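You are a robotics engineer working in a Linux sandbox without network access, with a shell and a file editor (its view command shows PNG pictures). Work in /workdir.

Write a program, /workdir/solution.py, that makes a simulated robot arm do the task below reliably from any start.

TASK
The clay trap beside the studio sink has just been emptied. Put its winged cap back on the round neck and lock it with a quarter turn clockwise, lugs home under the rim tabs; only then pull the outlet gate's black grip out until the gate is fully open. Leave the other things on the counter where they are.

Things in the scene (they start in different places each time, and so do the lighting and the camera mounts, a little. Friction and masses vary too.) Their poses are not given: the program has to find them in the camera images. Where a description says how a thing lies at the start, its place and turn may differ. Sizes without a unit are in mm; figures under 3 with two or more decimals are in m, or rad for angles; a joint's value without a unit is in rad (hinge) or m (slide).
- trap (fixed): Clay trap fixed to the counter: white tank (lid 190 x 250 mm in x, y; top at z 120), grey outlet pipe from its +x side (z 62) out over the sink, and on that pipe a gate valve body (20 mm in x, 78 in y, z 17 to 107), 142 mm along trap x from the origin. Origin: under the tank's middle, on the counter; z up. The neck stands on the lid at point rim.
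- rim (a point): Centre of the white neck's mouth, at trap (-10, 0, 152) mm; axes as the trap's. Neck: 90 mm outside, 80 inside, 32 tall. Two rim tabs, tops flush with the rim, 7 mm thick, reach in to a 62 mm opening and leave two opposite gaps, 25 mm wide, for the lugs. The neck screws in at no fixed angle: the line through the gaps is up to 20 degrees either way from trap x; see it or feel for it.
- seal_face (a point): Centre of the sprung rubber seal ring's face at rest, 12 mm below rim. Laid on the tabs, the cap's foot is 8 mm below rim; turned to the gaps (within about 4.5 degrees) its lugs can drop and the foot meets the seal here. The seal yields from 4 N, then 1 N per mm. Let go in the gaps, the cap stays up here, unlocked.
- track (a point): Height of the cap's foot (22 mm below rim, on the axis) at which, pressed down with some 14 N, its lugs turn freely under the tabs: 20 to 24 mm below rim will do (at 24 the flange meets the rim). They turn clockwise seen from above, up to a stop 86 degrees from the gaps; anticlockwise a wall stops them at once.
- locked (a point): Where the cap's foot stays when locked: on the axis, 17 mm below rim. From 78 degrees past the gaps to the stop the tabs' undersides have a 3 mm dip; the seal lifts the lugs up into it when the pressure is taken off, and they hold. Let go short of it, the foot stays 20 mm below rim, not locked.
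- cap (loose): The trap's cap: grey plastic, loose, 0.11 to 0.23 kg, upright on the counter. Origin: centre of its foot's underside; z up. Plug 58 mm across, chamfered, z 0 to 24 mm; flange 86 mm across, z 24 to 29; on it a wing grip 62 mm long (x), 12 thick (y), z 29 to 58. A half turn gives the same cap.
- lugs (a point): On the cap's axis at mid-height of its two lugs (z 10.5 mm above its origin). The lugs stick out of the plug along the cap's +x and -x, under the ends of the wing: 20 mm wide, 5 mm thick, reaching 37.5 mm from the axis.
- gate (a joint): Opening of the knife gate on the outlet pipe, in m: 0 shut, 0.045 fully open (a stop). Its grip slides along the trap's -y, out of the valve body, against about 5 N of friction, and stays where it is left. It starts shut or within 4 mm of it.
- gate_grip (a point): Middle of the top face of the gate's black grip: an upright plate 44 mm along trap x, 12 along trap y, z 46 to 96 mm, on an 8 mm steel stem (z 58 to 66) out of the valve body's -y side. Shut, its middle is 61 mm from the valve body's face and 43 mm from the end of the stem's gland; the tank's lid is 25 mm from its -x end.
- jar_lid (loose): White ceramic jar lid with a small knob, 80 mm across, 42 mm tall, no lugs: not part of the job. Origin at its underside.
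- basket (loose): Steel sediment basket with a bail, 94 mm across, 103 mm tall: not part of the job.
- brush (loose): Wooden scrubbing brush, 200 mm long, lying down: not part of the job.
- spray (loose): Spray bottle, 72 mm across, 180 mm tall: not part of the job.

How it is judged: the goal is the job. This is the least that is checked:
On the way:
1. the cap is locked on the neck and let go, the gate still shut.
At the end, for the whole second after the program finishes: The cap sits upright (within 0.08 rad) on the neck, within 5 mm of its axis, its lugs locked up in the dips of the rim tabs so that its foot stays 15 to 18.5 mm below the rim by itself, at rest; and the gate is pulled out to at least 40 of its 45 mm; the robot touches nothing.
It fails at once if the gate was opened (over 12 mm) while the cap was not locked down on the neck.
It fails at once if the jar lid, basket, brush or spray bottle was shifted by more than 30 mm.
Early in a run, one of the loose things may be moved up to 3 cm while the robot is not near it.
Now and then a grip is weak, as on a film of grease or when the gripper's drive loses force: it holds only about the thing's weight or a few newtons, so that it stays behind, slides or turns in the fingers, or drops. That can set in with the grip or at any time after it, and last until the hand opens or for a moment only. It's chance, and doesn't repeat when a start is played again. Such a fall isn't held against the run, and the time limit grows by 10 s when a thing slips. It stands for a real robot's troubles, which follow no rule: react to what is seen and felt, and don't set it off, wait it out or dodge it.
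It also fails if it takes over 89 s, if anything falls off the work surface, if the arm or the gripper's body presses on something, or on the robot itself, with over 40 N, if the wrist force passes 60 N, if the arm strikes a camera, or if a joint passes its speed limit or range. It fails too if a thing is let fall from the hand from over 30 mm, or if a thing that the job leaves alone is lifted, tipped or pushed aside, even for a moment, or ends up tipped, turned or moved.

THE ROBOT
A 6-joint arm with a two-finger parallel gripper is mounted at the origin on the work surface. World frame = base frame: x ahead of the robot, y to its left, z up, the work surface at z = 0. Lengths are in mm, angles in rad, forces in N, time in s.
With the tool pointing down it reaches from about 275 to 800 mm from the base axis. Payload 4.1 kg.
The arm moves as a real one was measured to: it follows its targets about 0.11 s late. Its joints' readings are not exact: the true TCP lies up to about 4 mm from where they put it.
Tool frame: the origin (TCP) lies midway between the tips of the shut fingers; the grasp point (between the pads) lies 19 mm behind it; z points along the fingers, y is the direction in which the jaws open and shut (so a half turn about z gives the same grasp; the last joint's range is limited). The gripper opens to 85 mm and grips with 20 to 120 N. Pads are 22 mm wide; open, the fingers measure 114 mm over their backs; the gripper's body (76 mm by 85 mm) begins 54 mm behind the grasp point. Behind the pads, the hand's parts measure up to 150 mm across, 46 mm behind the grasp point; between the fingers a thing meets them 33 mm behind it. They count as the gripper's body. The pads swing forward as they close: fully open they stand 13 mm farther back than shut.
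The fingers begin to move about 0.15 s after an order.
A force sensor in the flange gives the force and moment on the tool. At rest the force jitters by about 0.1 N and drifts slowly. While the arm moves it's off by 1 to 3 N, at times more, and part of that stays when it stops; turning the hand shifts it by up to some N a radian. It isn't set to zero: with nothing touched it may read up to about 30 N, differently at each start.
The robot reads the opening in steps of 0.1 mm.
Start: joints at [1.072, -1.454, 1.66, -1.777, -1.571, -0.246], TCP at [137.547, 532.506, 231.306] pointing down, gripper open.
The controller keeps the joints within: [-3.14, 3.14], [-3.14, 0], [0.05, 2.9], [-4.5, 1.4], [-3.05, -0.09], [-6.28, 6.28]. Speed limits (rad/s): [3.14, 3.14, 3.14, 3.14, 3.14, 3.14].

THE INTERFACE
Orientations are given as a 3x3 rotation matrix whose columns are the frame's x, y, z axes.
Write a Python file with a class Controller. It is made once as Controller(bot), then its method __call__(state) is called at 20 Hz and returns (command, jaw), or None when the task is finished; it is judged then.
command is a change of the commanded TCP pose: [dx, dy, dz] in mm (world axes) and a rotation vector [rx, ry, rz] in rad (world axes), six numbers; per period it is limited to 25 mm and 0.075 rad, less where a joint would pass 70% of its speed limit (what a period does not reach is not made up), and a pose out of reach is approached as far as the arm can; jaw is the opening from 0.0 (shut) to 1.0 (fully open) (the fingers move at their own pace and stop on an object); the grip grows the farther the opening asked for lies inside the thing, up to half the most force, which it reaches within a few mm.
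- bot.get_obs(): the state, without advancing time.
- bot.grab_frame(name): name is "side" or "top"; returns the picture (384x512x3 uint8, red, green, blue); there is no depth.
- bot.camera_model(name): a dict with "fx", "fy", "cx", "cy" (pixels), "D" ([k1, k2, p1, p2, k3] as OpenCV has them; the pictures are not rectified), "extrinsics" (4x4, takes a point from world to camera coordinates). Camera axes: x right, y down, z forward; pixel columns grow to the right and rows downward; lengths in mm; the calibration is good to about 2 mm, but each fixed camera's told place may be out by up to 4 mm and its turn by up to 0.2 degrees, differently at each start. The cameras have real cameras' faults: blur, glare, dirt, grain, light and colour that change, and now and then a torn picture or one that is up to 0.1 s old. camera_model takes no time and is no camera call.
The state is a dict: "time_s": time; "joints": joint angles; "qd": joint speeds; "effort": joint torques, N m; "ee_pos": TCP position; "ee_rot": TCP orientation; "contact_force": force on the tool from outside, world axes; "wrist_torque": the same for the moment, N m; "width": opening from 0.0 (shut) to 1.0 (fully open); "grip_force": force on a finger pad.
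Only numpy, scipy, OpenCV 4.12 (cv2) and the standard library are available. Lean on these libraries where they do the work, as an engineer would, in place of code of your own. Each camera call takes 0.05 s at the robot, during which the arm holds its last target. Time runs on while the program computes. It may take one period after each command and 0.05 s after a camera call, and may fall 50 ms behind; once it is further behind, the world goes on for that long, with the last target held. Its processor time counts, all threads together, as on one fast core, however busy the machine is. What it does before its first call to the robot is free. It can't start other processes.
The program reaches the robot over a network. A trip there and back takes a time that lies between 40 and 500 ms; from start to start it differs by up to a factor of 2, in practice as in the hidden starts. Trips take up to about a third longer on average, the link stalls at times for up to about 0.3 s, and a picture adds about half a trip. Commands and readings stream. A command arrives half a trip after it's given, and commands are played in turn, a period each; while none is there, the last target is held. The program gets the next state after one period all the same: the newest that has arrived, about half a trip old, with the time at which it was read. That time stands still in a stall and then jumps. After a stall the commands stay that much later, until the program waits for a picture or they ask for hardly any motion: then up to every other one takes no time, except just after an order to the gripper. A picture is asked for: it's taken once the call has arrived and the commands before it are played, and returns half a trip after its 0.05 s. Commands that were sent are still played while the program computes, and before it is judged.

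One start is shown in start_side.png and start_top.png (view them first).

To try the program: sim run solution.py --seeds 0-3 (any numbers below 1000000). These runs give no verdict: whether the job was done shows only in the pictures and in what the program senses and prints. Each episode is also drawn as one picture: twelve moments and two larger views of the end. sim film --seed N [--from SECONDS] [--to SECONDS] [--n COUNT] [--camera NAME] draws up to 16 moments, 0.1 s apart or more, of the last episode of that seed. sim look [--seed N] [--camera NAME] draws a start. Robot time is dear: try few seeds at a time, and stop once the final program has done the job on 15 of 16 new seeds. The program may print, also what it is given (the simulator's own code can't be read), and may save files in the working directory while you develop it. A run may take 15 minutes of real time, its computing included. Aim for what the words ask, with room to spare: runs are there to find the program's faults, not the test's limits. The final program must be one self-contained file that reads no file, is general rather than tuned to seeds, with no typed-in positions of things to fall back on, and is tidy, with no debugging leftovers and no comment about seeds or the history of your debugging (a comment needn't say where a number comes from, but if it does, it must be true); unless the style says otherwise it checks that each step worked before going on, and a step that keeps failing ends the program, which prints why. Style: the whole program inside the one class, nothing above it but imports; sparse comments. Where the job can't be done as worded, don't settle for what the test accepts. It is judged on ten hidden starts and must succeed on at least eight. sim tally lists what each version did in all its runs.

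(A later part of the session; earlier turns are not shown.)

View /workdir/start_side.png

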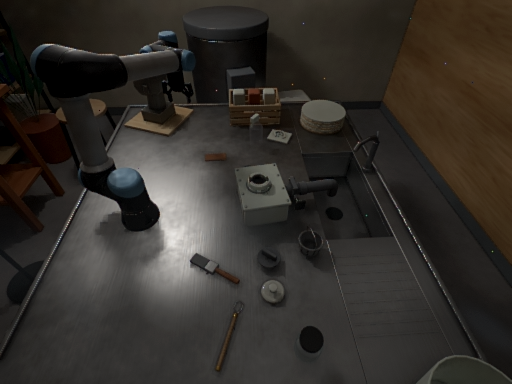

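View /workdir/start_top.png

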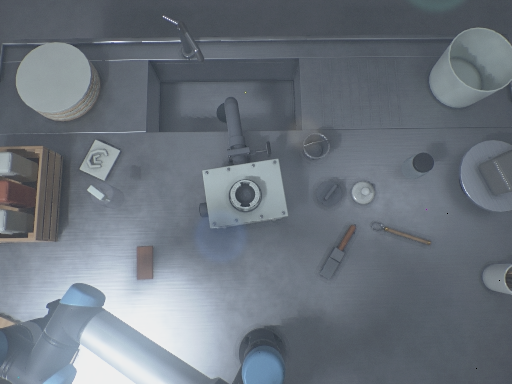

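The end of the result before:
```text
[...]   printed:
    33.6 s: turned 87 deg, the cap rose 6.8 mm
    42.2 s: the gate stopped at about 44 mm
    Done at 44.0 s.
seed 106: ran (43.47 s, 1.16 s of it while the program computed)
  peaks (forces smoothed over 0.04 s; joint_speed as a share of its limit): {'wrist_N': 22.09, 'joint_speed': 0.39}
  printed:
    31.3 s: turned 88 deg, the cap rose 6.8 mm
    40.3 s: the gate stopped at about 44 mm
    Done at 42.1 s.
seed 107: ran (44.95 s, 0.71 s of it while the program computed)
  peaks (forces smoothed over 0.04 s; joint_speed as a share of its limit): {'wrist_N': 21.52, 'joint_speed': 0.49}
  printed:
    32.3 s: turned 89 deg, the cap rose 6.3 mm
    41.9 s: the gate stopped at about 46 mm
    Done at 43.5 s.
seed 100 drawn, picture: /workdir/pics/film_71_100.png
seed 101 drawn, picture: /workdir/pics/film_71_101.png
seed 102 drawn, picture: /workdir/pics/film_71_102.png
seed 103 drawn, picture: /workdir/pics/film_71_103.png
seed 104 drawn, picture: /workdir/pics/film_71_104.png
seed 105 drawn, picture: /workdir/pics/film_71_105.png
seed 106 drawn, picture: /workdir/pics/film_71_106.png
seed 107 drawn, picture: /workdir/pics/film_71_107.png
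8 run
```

```bash
cd /workdir; sim run solution.py --seeds 108-115 | grep -v drawn; python3 - <<'E'
import cv2,glob,numpy as np
fs=[sorted(glob.glob(f'pics/film_*_{s}.png'))[-1] for s in range(100,116)]
for k in (0,1):
    A=[]
    for s,f in list(zip(range(100,116),fs))[8*k:8*k+8]:
        im=cv2.imread(f);a=np.hstack([im[790:1060,140:480],im[790:1060,780:1050]]);a=cv2.resize(a,None,fx=1.45,fy=1.45,interpolation=cv2.INTER_CUBIC)
        cv2.putText(a,str(s),(5,22),0,.7,(0,255,255),2);A.append(a)
    cv2.imwrite(f'end{k}.png',np.vstack([np.hstack(A[i:i+2]) for i in range(0,8,2)]))
E
```

View /workdir/end0.png

View /workdir/end1.png

```text
seed 108: ran (53.48 s, 1.14 s of it while the program computed)
  peaks (forces smoothed over 0.04 s; joint_speed as a share of its limit): {'wrist_N': 22.87, 'joint_speed': 0.49}
  printed:
    25.3 s, locking the cap: the grip gave way
    30.9 s, locking the cap: the grip gave way
    41.7 s: turned 89 deg, the cap rose 7.2 mm
    50.3 s: the gate stopped at about 45 mm
    Done at 52.1 s.
seed 109: ran (54.03 s, 0.88 s of it while the program computed)
  peaks (forces smoothed over 0.04 s; joint_speed as a share of its limit): {'wrist_N': 21.53, 'joint_speed': 0.49}
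  printed:
    12.6 s, fitting the cap: it slipped out of the fingers
    41.9 s: turned 88 deg, the cap rose 6.4 mm
    51.0 s: the gate stopped at about 45 mm
    Done at 52.6 s.
seed 110: ran (43.43 s, 1.03 s of it while the program computed)
  peaks (forces smoothed over 0.04 s; joint_speed as a share of its limit): {'wrist_N': 21.24, 'joint_speed': 0.55}
  printed:
    31.3 s: turned 88 deg, the cap rose 5.8 mm
    40.4 s: the gate stopped at about 47 mm
    Done at 42.0 s.
seed 111: ran (42.92 s, 1.34 s of it while the program computed)
  peaks (forces smoothed over 0.04 s; joint_speed as a share of its limit): {'wrist_N': 22.52, 'joint_speed': 0.44}
  printed:
    31.6 s: turned 87 deg, the cap rose 6.9 mm
    39.9 s: the gate stopped at about 43 mm
    Done at 41.5 s.
seed 112: ran (44.19 s, 1.5 s of it while the program computed)
  peaks (forces smoothed over 0.04 s; joint_speed as a share of its limit): {'wrist_N': 20.72, 'joint_speed': 0.35}
  printed:
    31.8 s: turned 88 deg, the cap rose 6.9 mm
    41.2 s: the gate stopped at about 47 mm
    Done at 42.8 s.
seed 113: ran (43.15 s, 0.91 s of it while the program computed)
  peaks (forces smoothed over 0.04 s; joint_speed as a share of its limit): {'wrist_N': 22.4, 'joint_speed': 0.42}
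  printed:
    30.9 s: turned 89 deg, the cap rose 7.0 mm
    40.1 s: the gate stopped at about 47 mm
    Done at 41.8 s.
seed 114: ran (44.58 s, 1.35 s of it while the program computed)
  peaks (forces smoothed over 0.04 s; joint_speed as a share of its limit): {'wrist_N': 23.85, 'joint_speed': 0.45}
  printed:
    32.5 s: turned 88 deg, the cap rose 6.5 mm
    41.4 s: the gate stopped at about 45 mm
    Done at 43.2 s.
seed 115: ran (42.79 s, 0.9 s of it while the program computed)
  peaks (forces smoothed over 0.04 s; joint_speed as a share of its limit): {'wrist_N': 23.69, 'joint_speed': 0.46}
  printed:
    30.6 s: turned 87 deg, the cap rose 7.0 mm
    39.7 s: the gate stopped at about 45 mm
    Done at 41.4 s.
8 run
```

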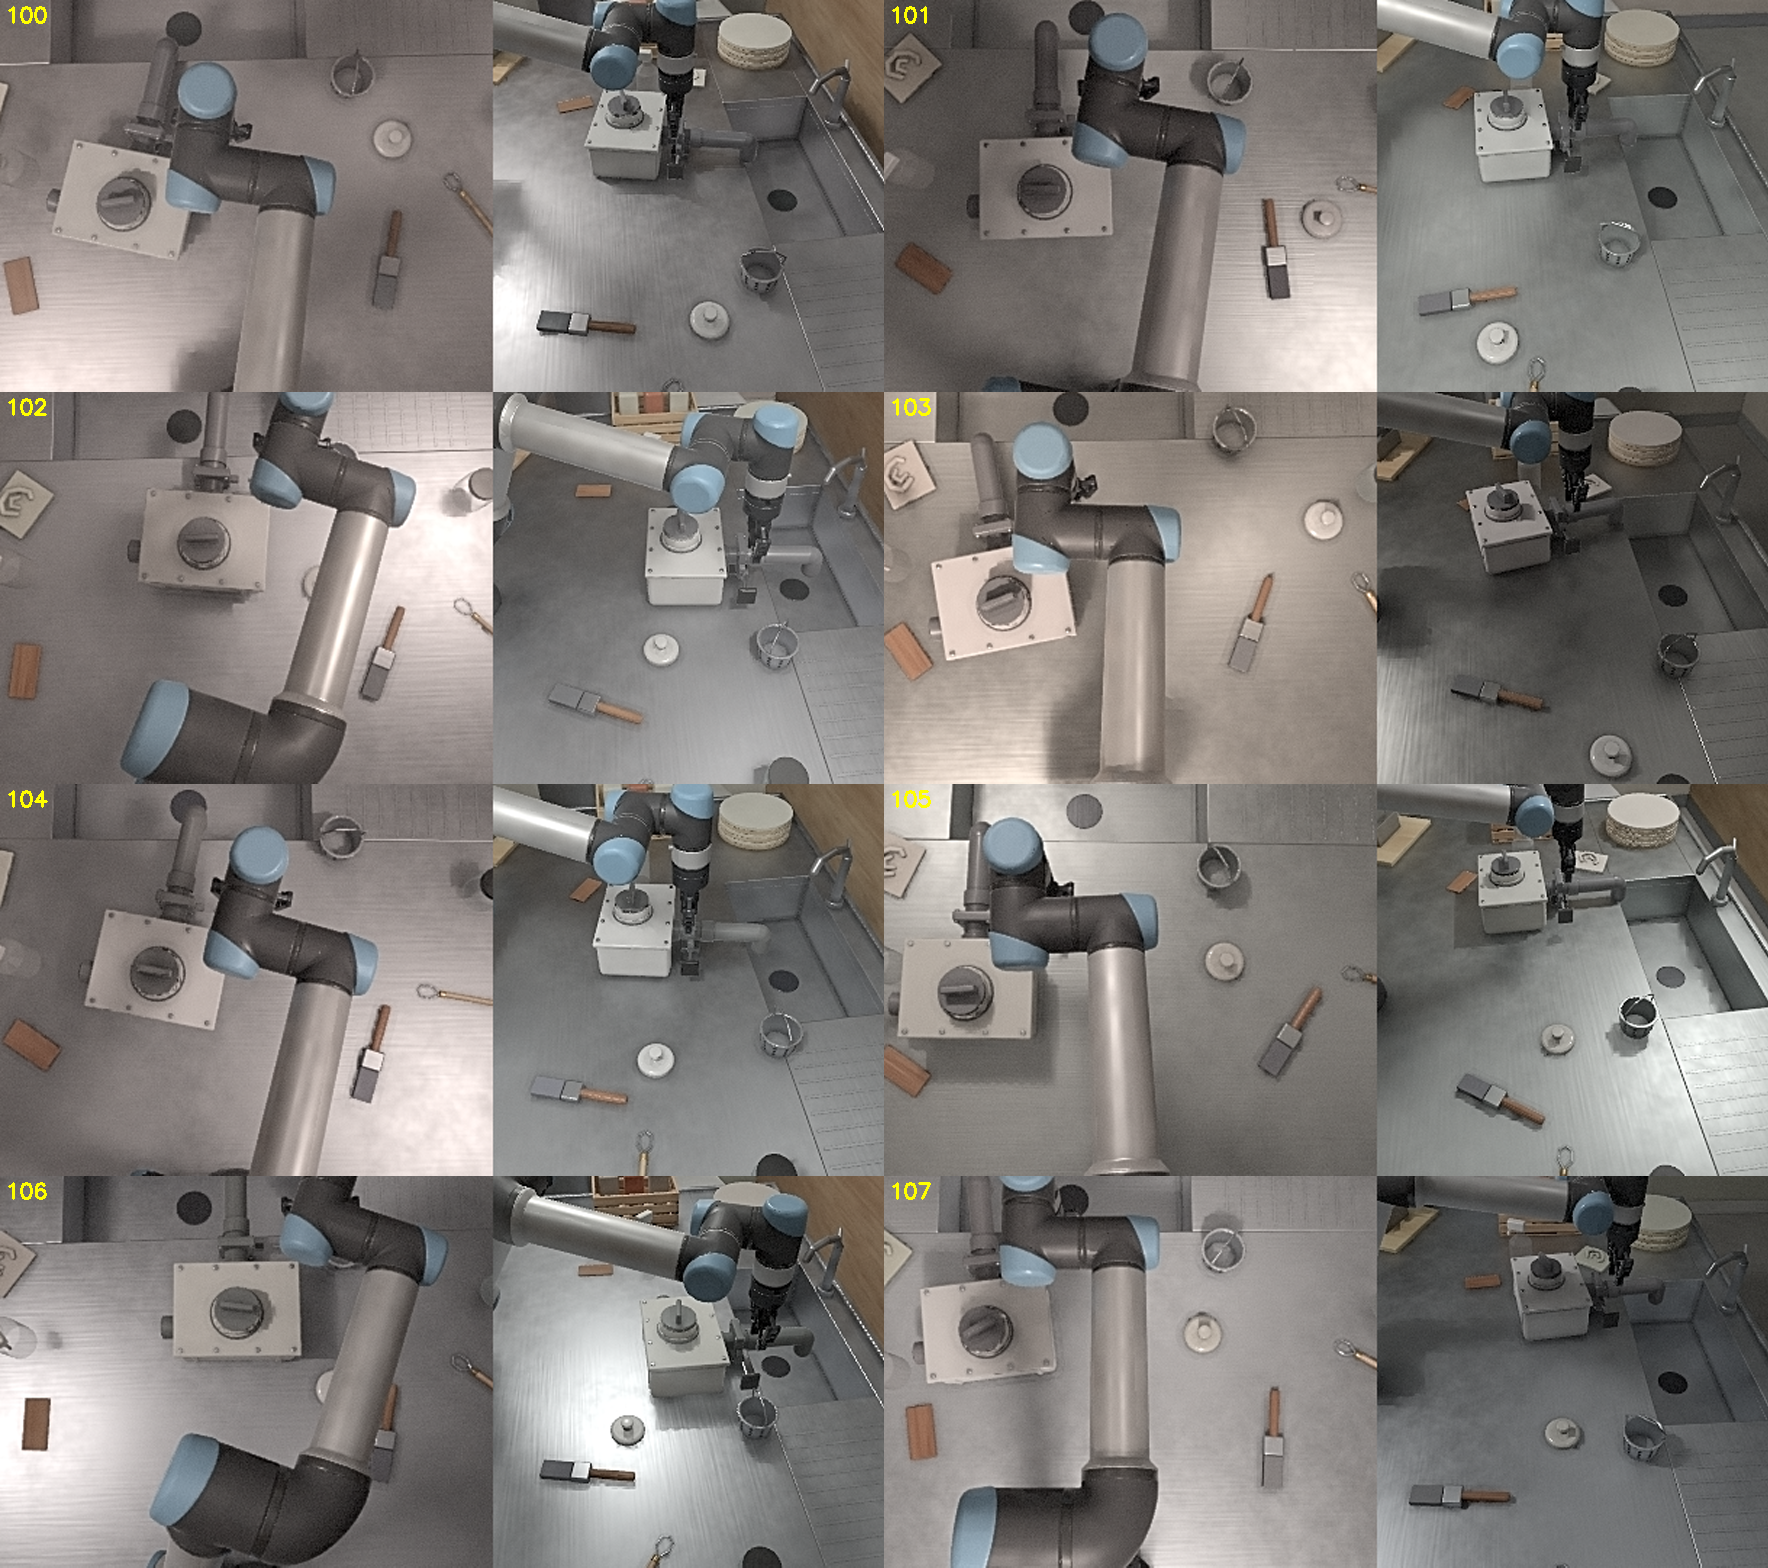

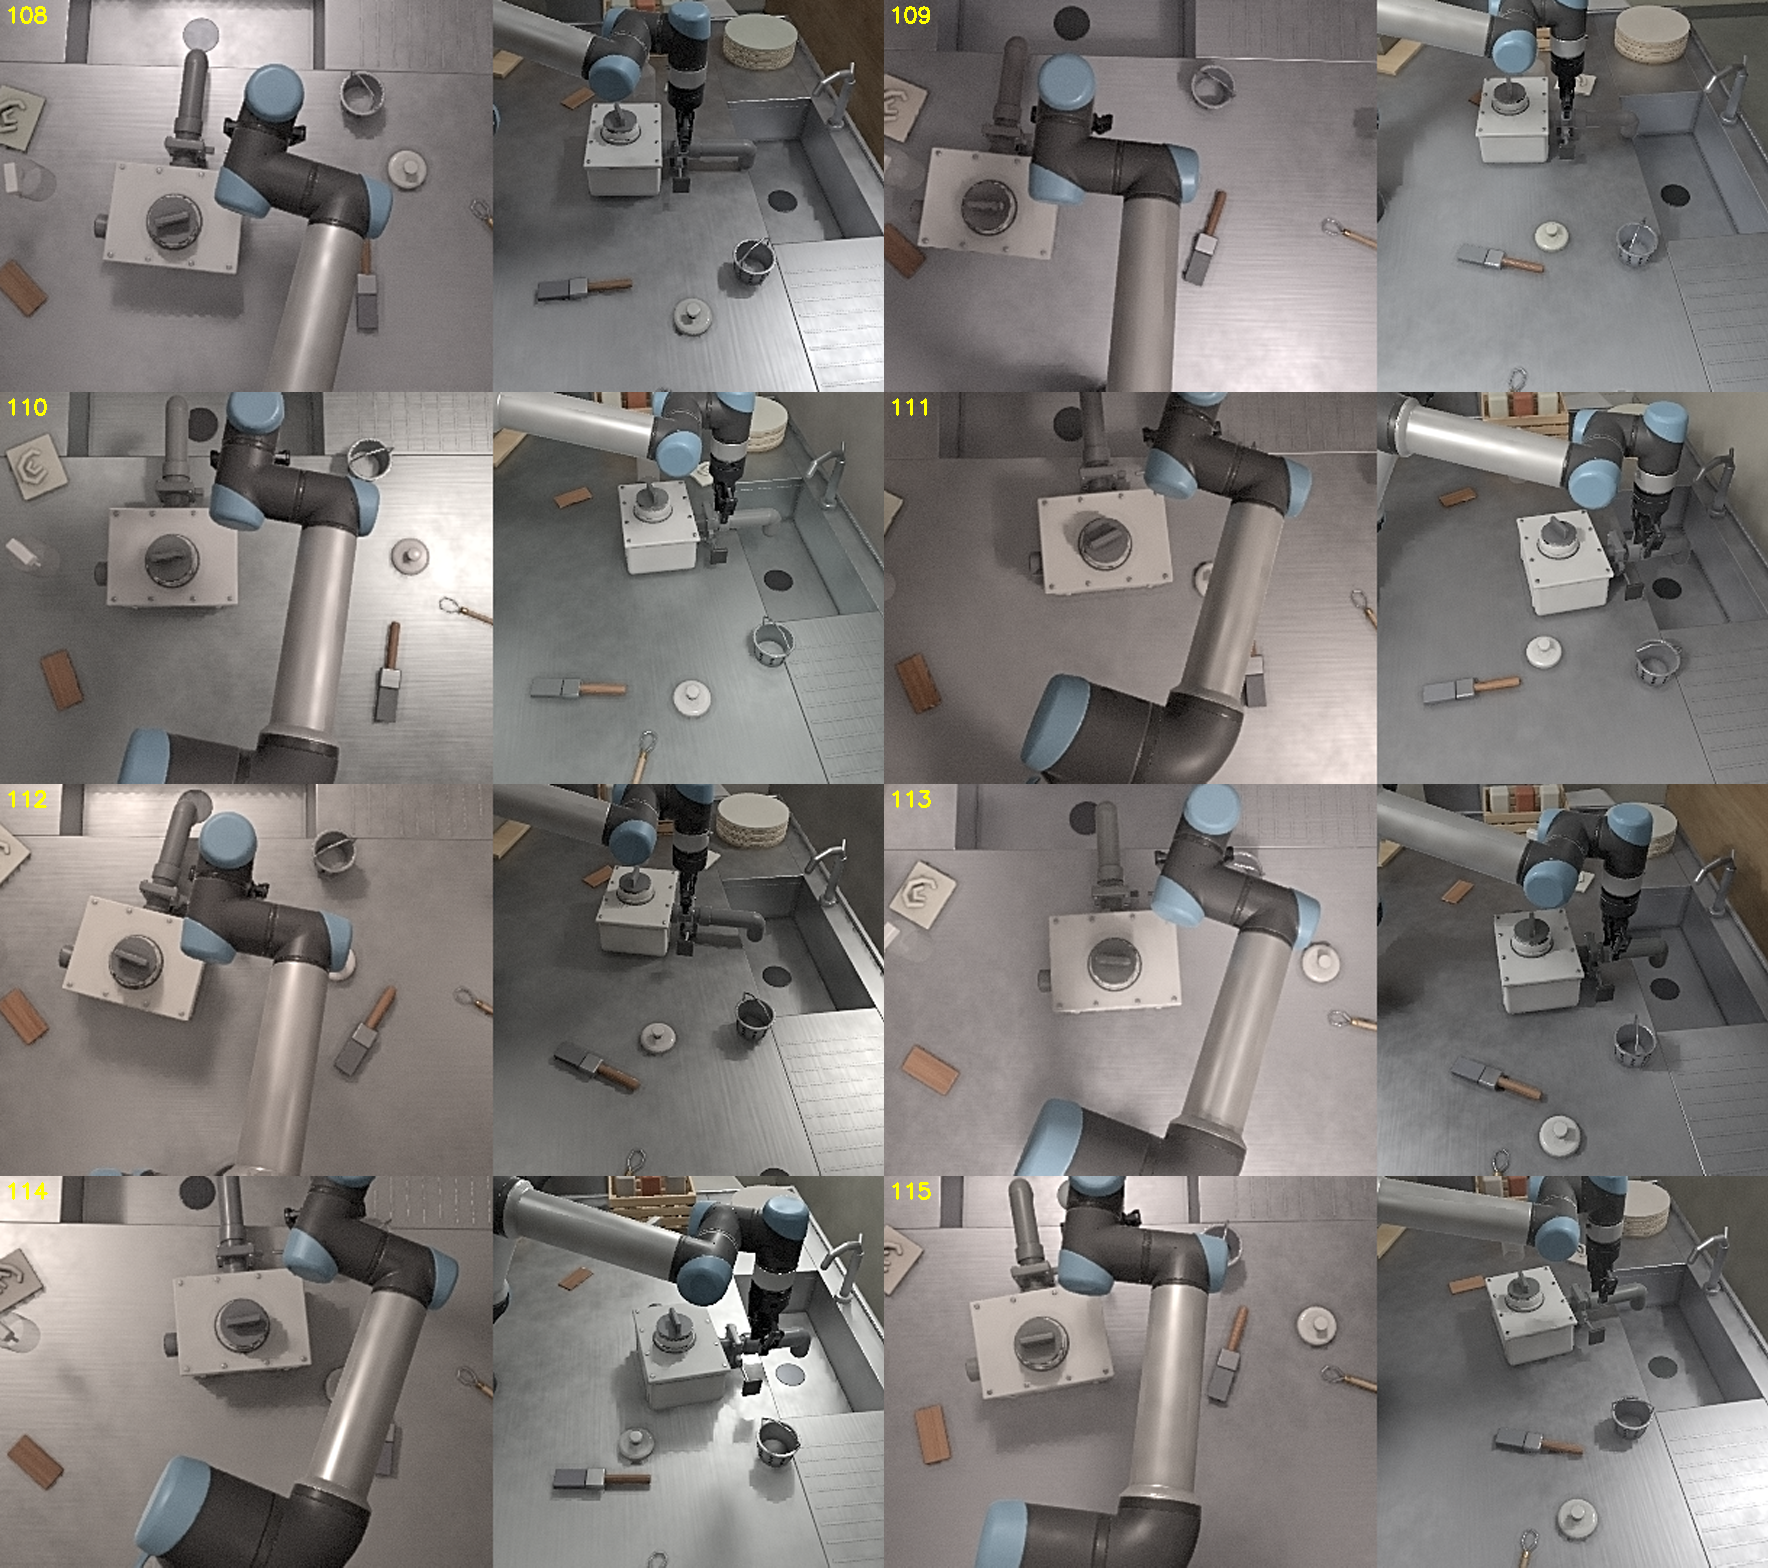

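```bash
cd /workdir; python3 - <<'E'
import cv2,glob,numpy as np
A=[]
for s in range(100,116):
    im=cv2.imread(sorted(glob.glob(f'pics/film_*_{s}.png'))[-1],0)
    a,b=im[0:225,0:300],im[450:675,900:1200]
    c=cv2.resize(np.dstack([b,b,a])[55:215,90:240],None,fx=2.7,fy=2.7,interpolation=cv2.INTER_CUBIC);c=cv2.convertScaleAbs(c,alpha=1.4)
    cv2.putText(c,str(s),(5,22),0,.7,(0,255,255),2);A.append(c)
cv2.imwrite('x.png',np.vstack([np.hstack(A[i:i+4]) for i in range(0,16,4)]))
E
sim tally; awk 'length>120' solution.py | wc -l; grep -n "open(\|seed\|dbg" solution.py
```

View /workdir/x.png

```text
versions 1-6: 42 runs
version 7, dev.py: 8 runs, on seeds 5-12; peak wrist force 32 N, highest fall 2 mm, largest shift of a thing to be left alone 0 mm
version 8, dev.py: 4 runs, on seeds 5,13-15; peak wrist force 23 N, highest fall 0 mm, largest shift of a thing to be left alone 0 mm
version 9, dev_D.py: 1 runs, on seeds 18; peak wrist force 18 N, highest fall 44 mm, largest shift of a thing to be left alone 0 mm
version 10, dev_EF.py: 1 runs, on seeds 19; peak wrist force 23 N, highest fall 0 mm, largest shift of a thing to be left alone 0 mm
version 11, dev_AG.py: 1 runs, on seeds 16; peak wrist force 22 N, highest fall 0 mm, largest shift of a thing to be left alone 0 mm
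version 12, dev_C.py: 1 runs, on seeds 17; peak wrist force 26 N, highest fall 3 mm, largest shift of a thing to be left alone 0 mm
version 13, dev_H.py: 1 runs, on seeds 23; peak wrist force 21 N, highest fall 0 mm, largest shift of a thing to be left alone 0 mm
version 14, dev_D.py: 1 runs, on seeds 22; peak wrist force 22 N, highest fall 123 mm, largest shift of a thing to be left alone 23 mm
version 15, dev_B.py: 1 runs, on seeds 20; peak wrist force 26 N, highest fall 0 mm, largest shift of a thing to be left alone 0 mm
version 16, dev_C.py: 1 runs, on seeds 21; peak wrist force 1 N, highest fall 0 mm, largest shift of a thing to be left alone 0 mm
version 17, dev_C.py: 1 runs, on seeds 21; peak wrist force 21 N, highest fall 12 mm, largest shift of a thing to be left alone 0 mm
version 18, solution.py as it stands: 16 runs, on seeds 100-115; peak wrist force 24 N, highest fall 0 mm, largest shift of a thing to be left alone 0 mm
0
```

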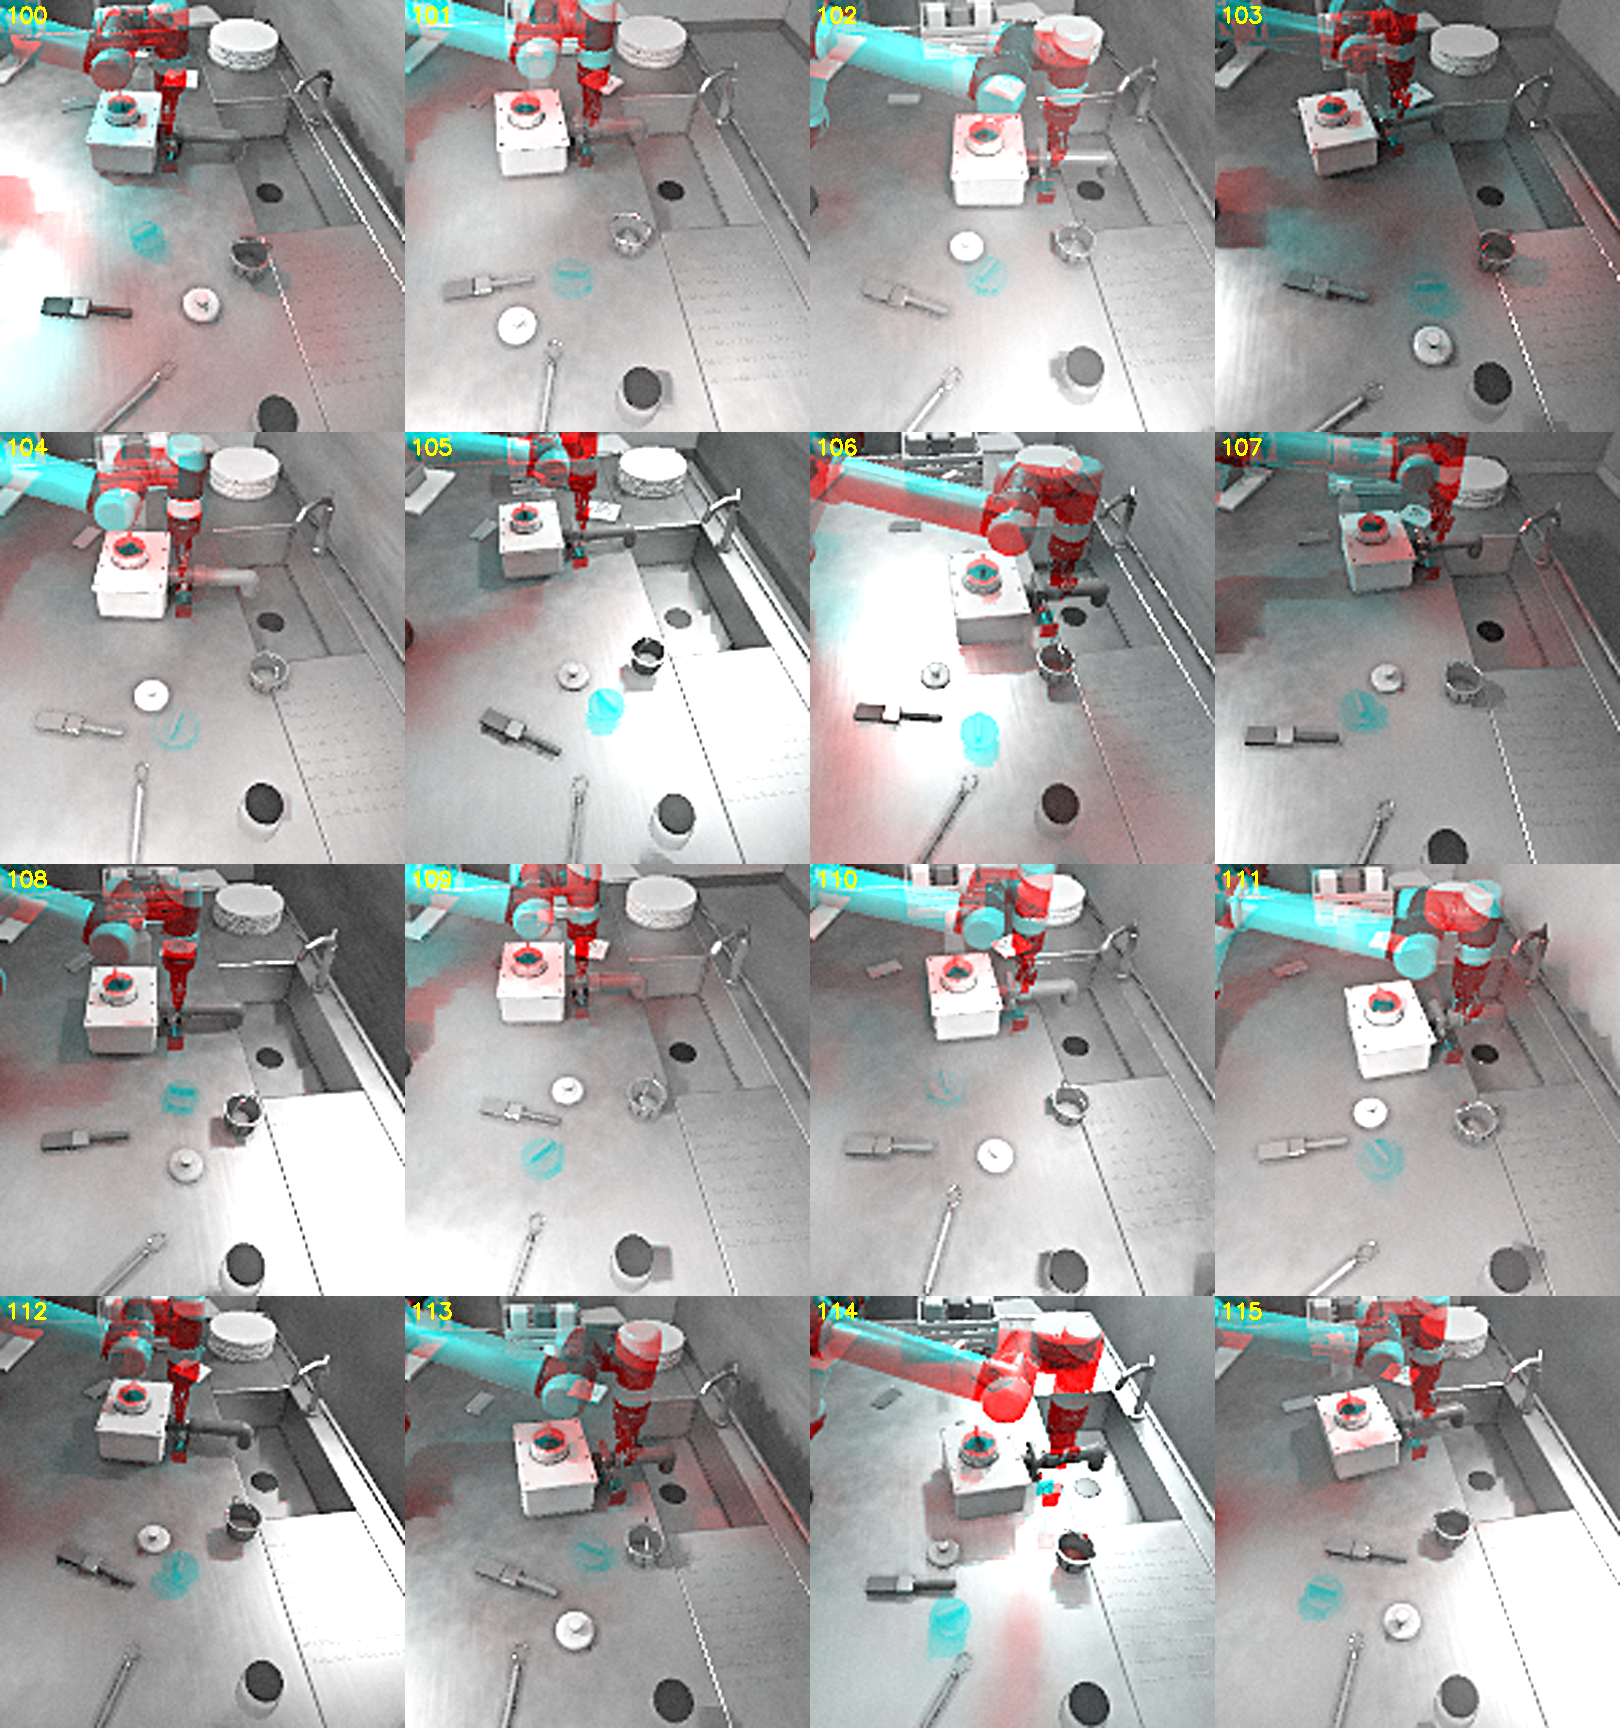

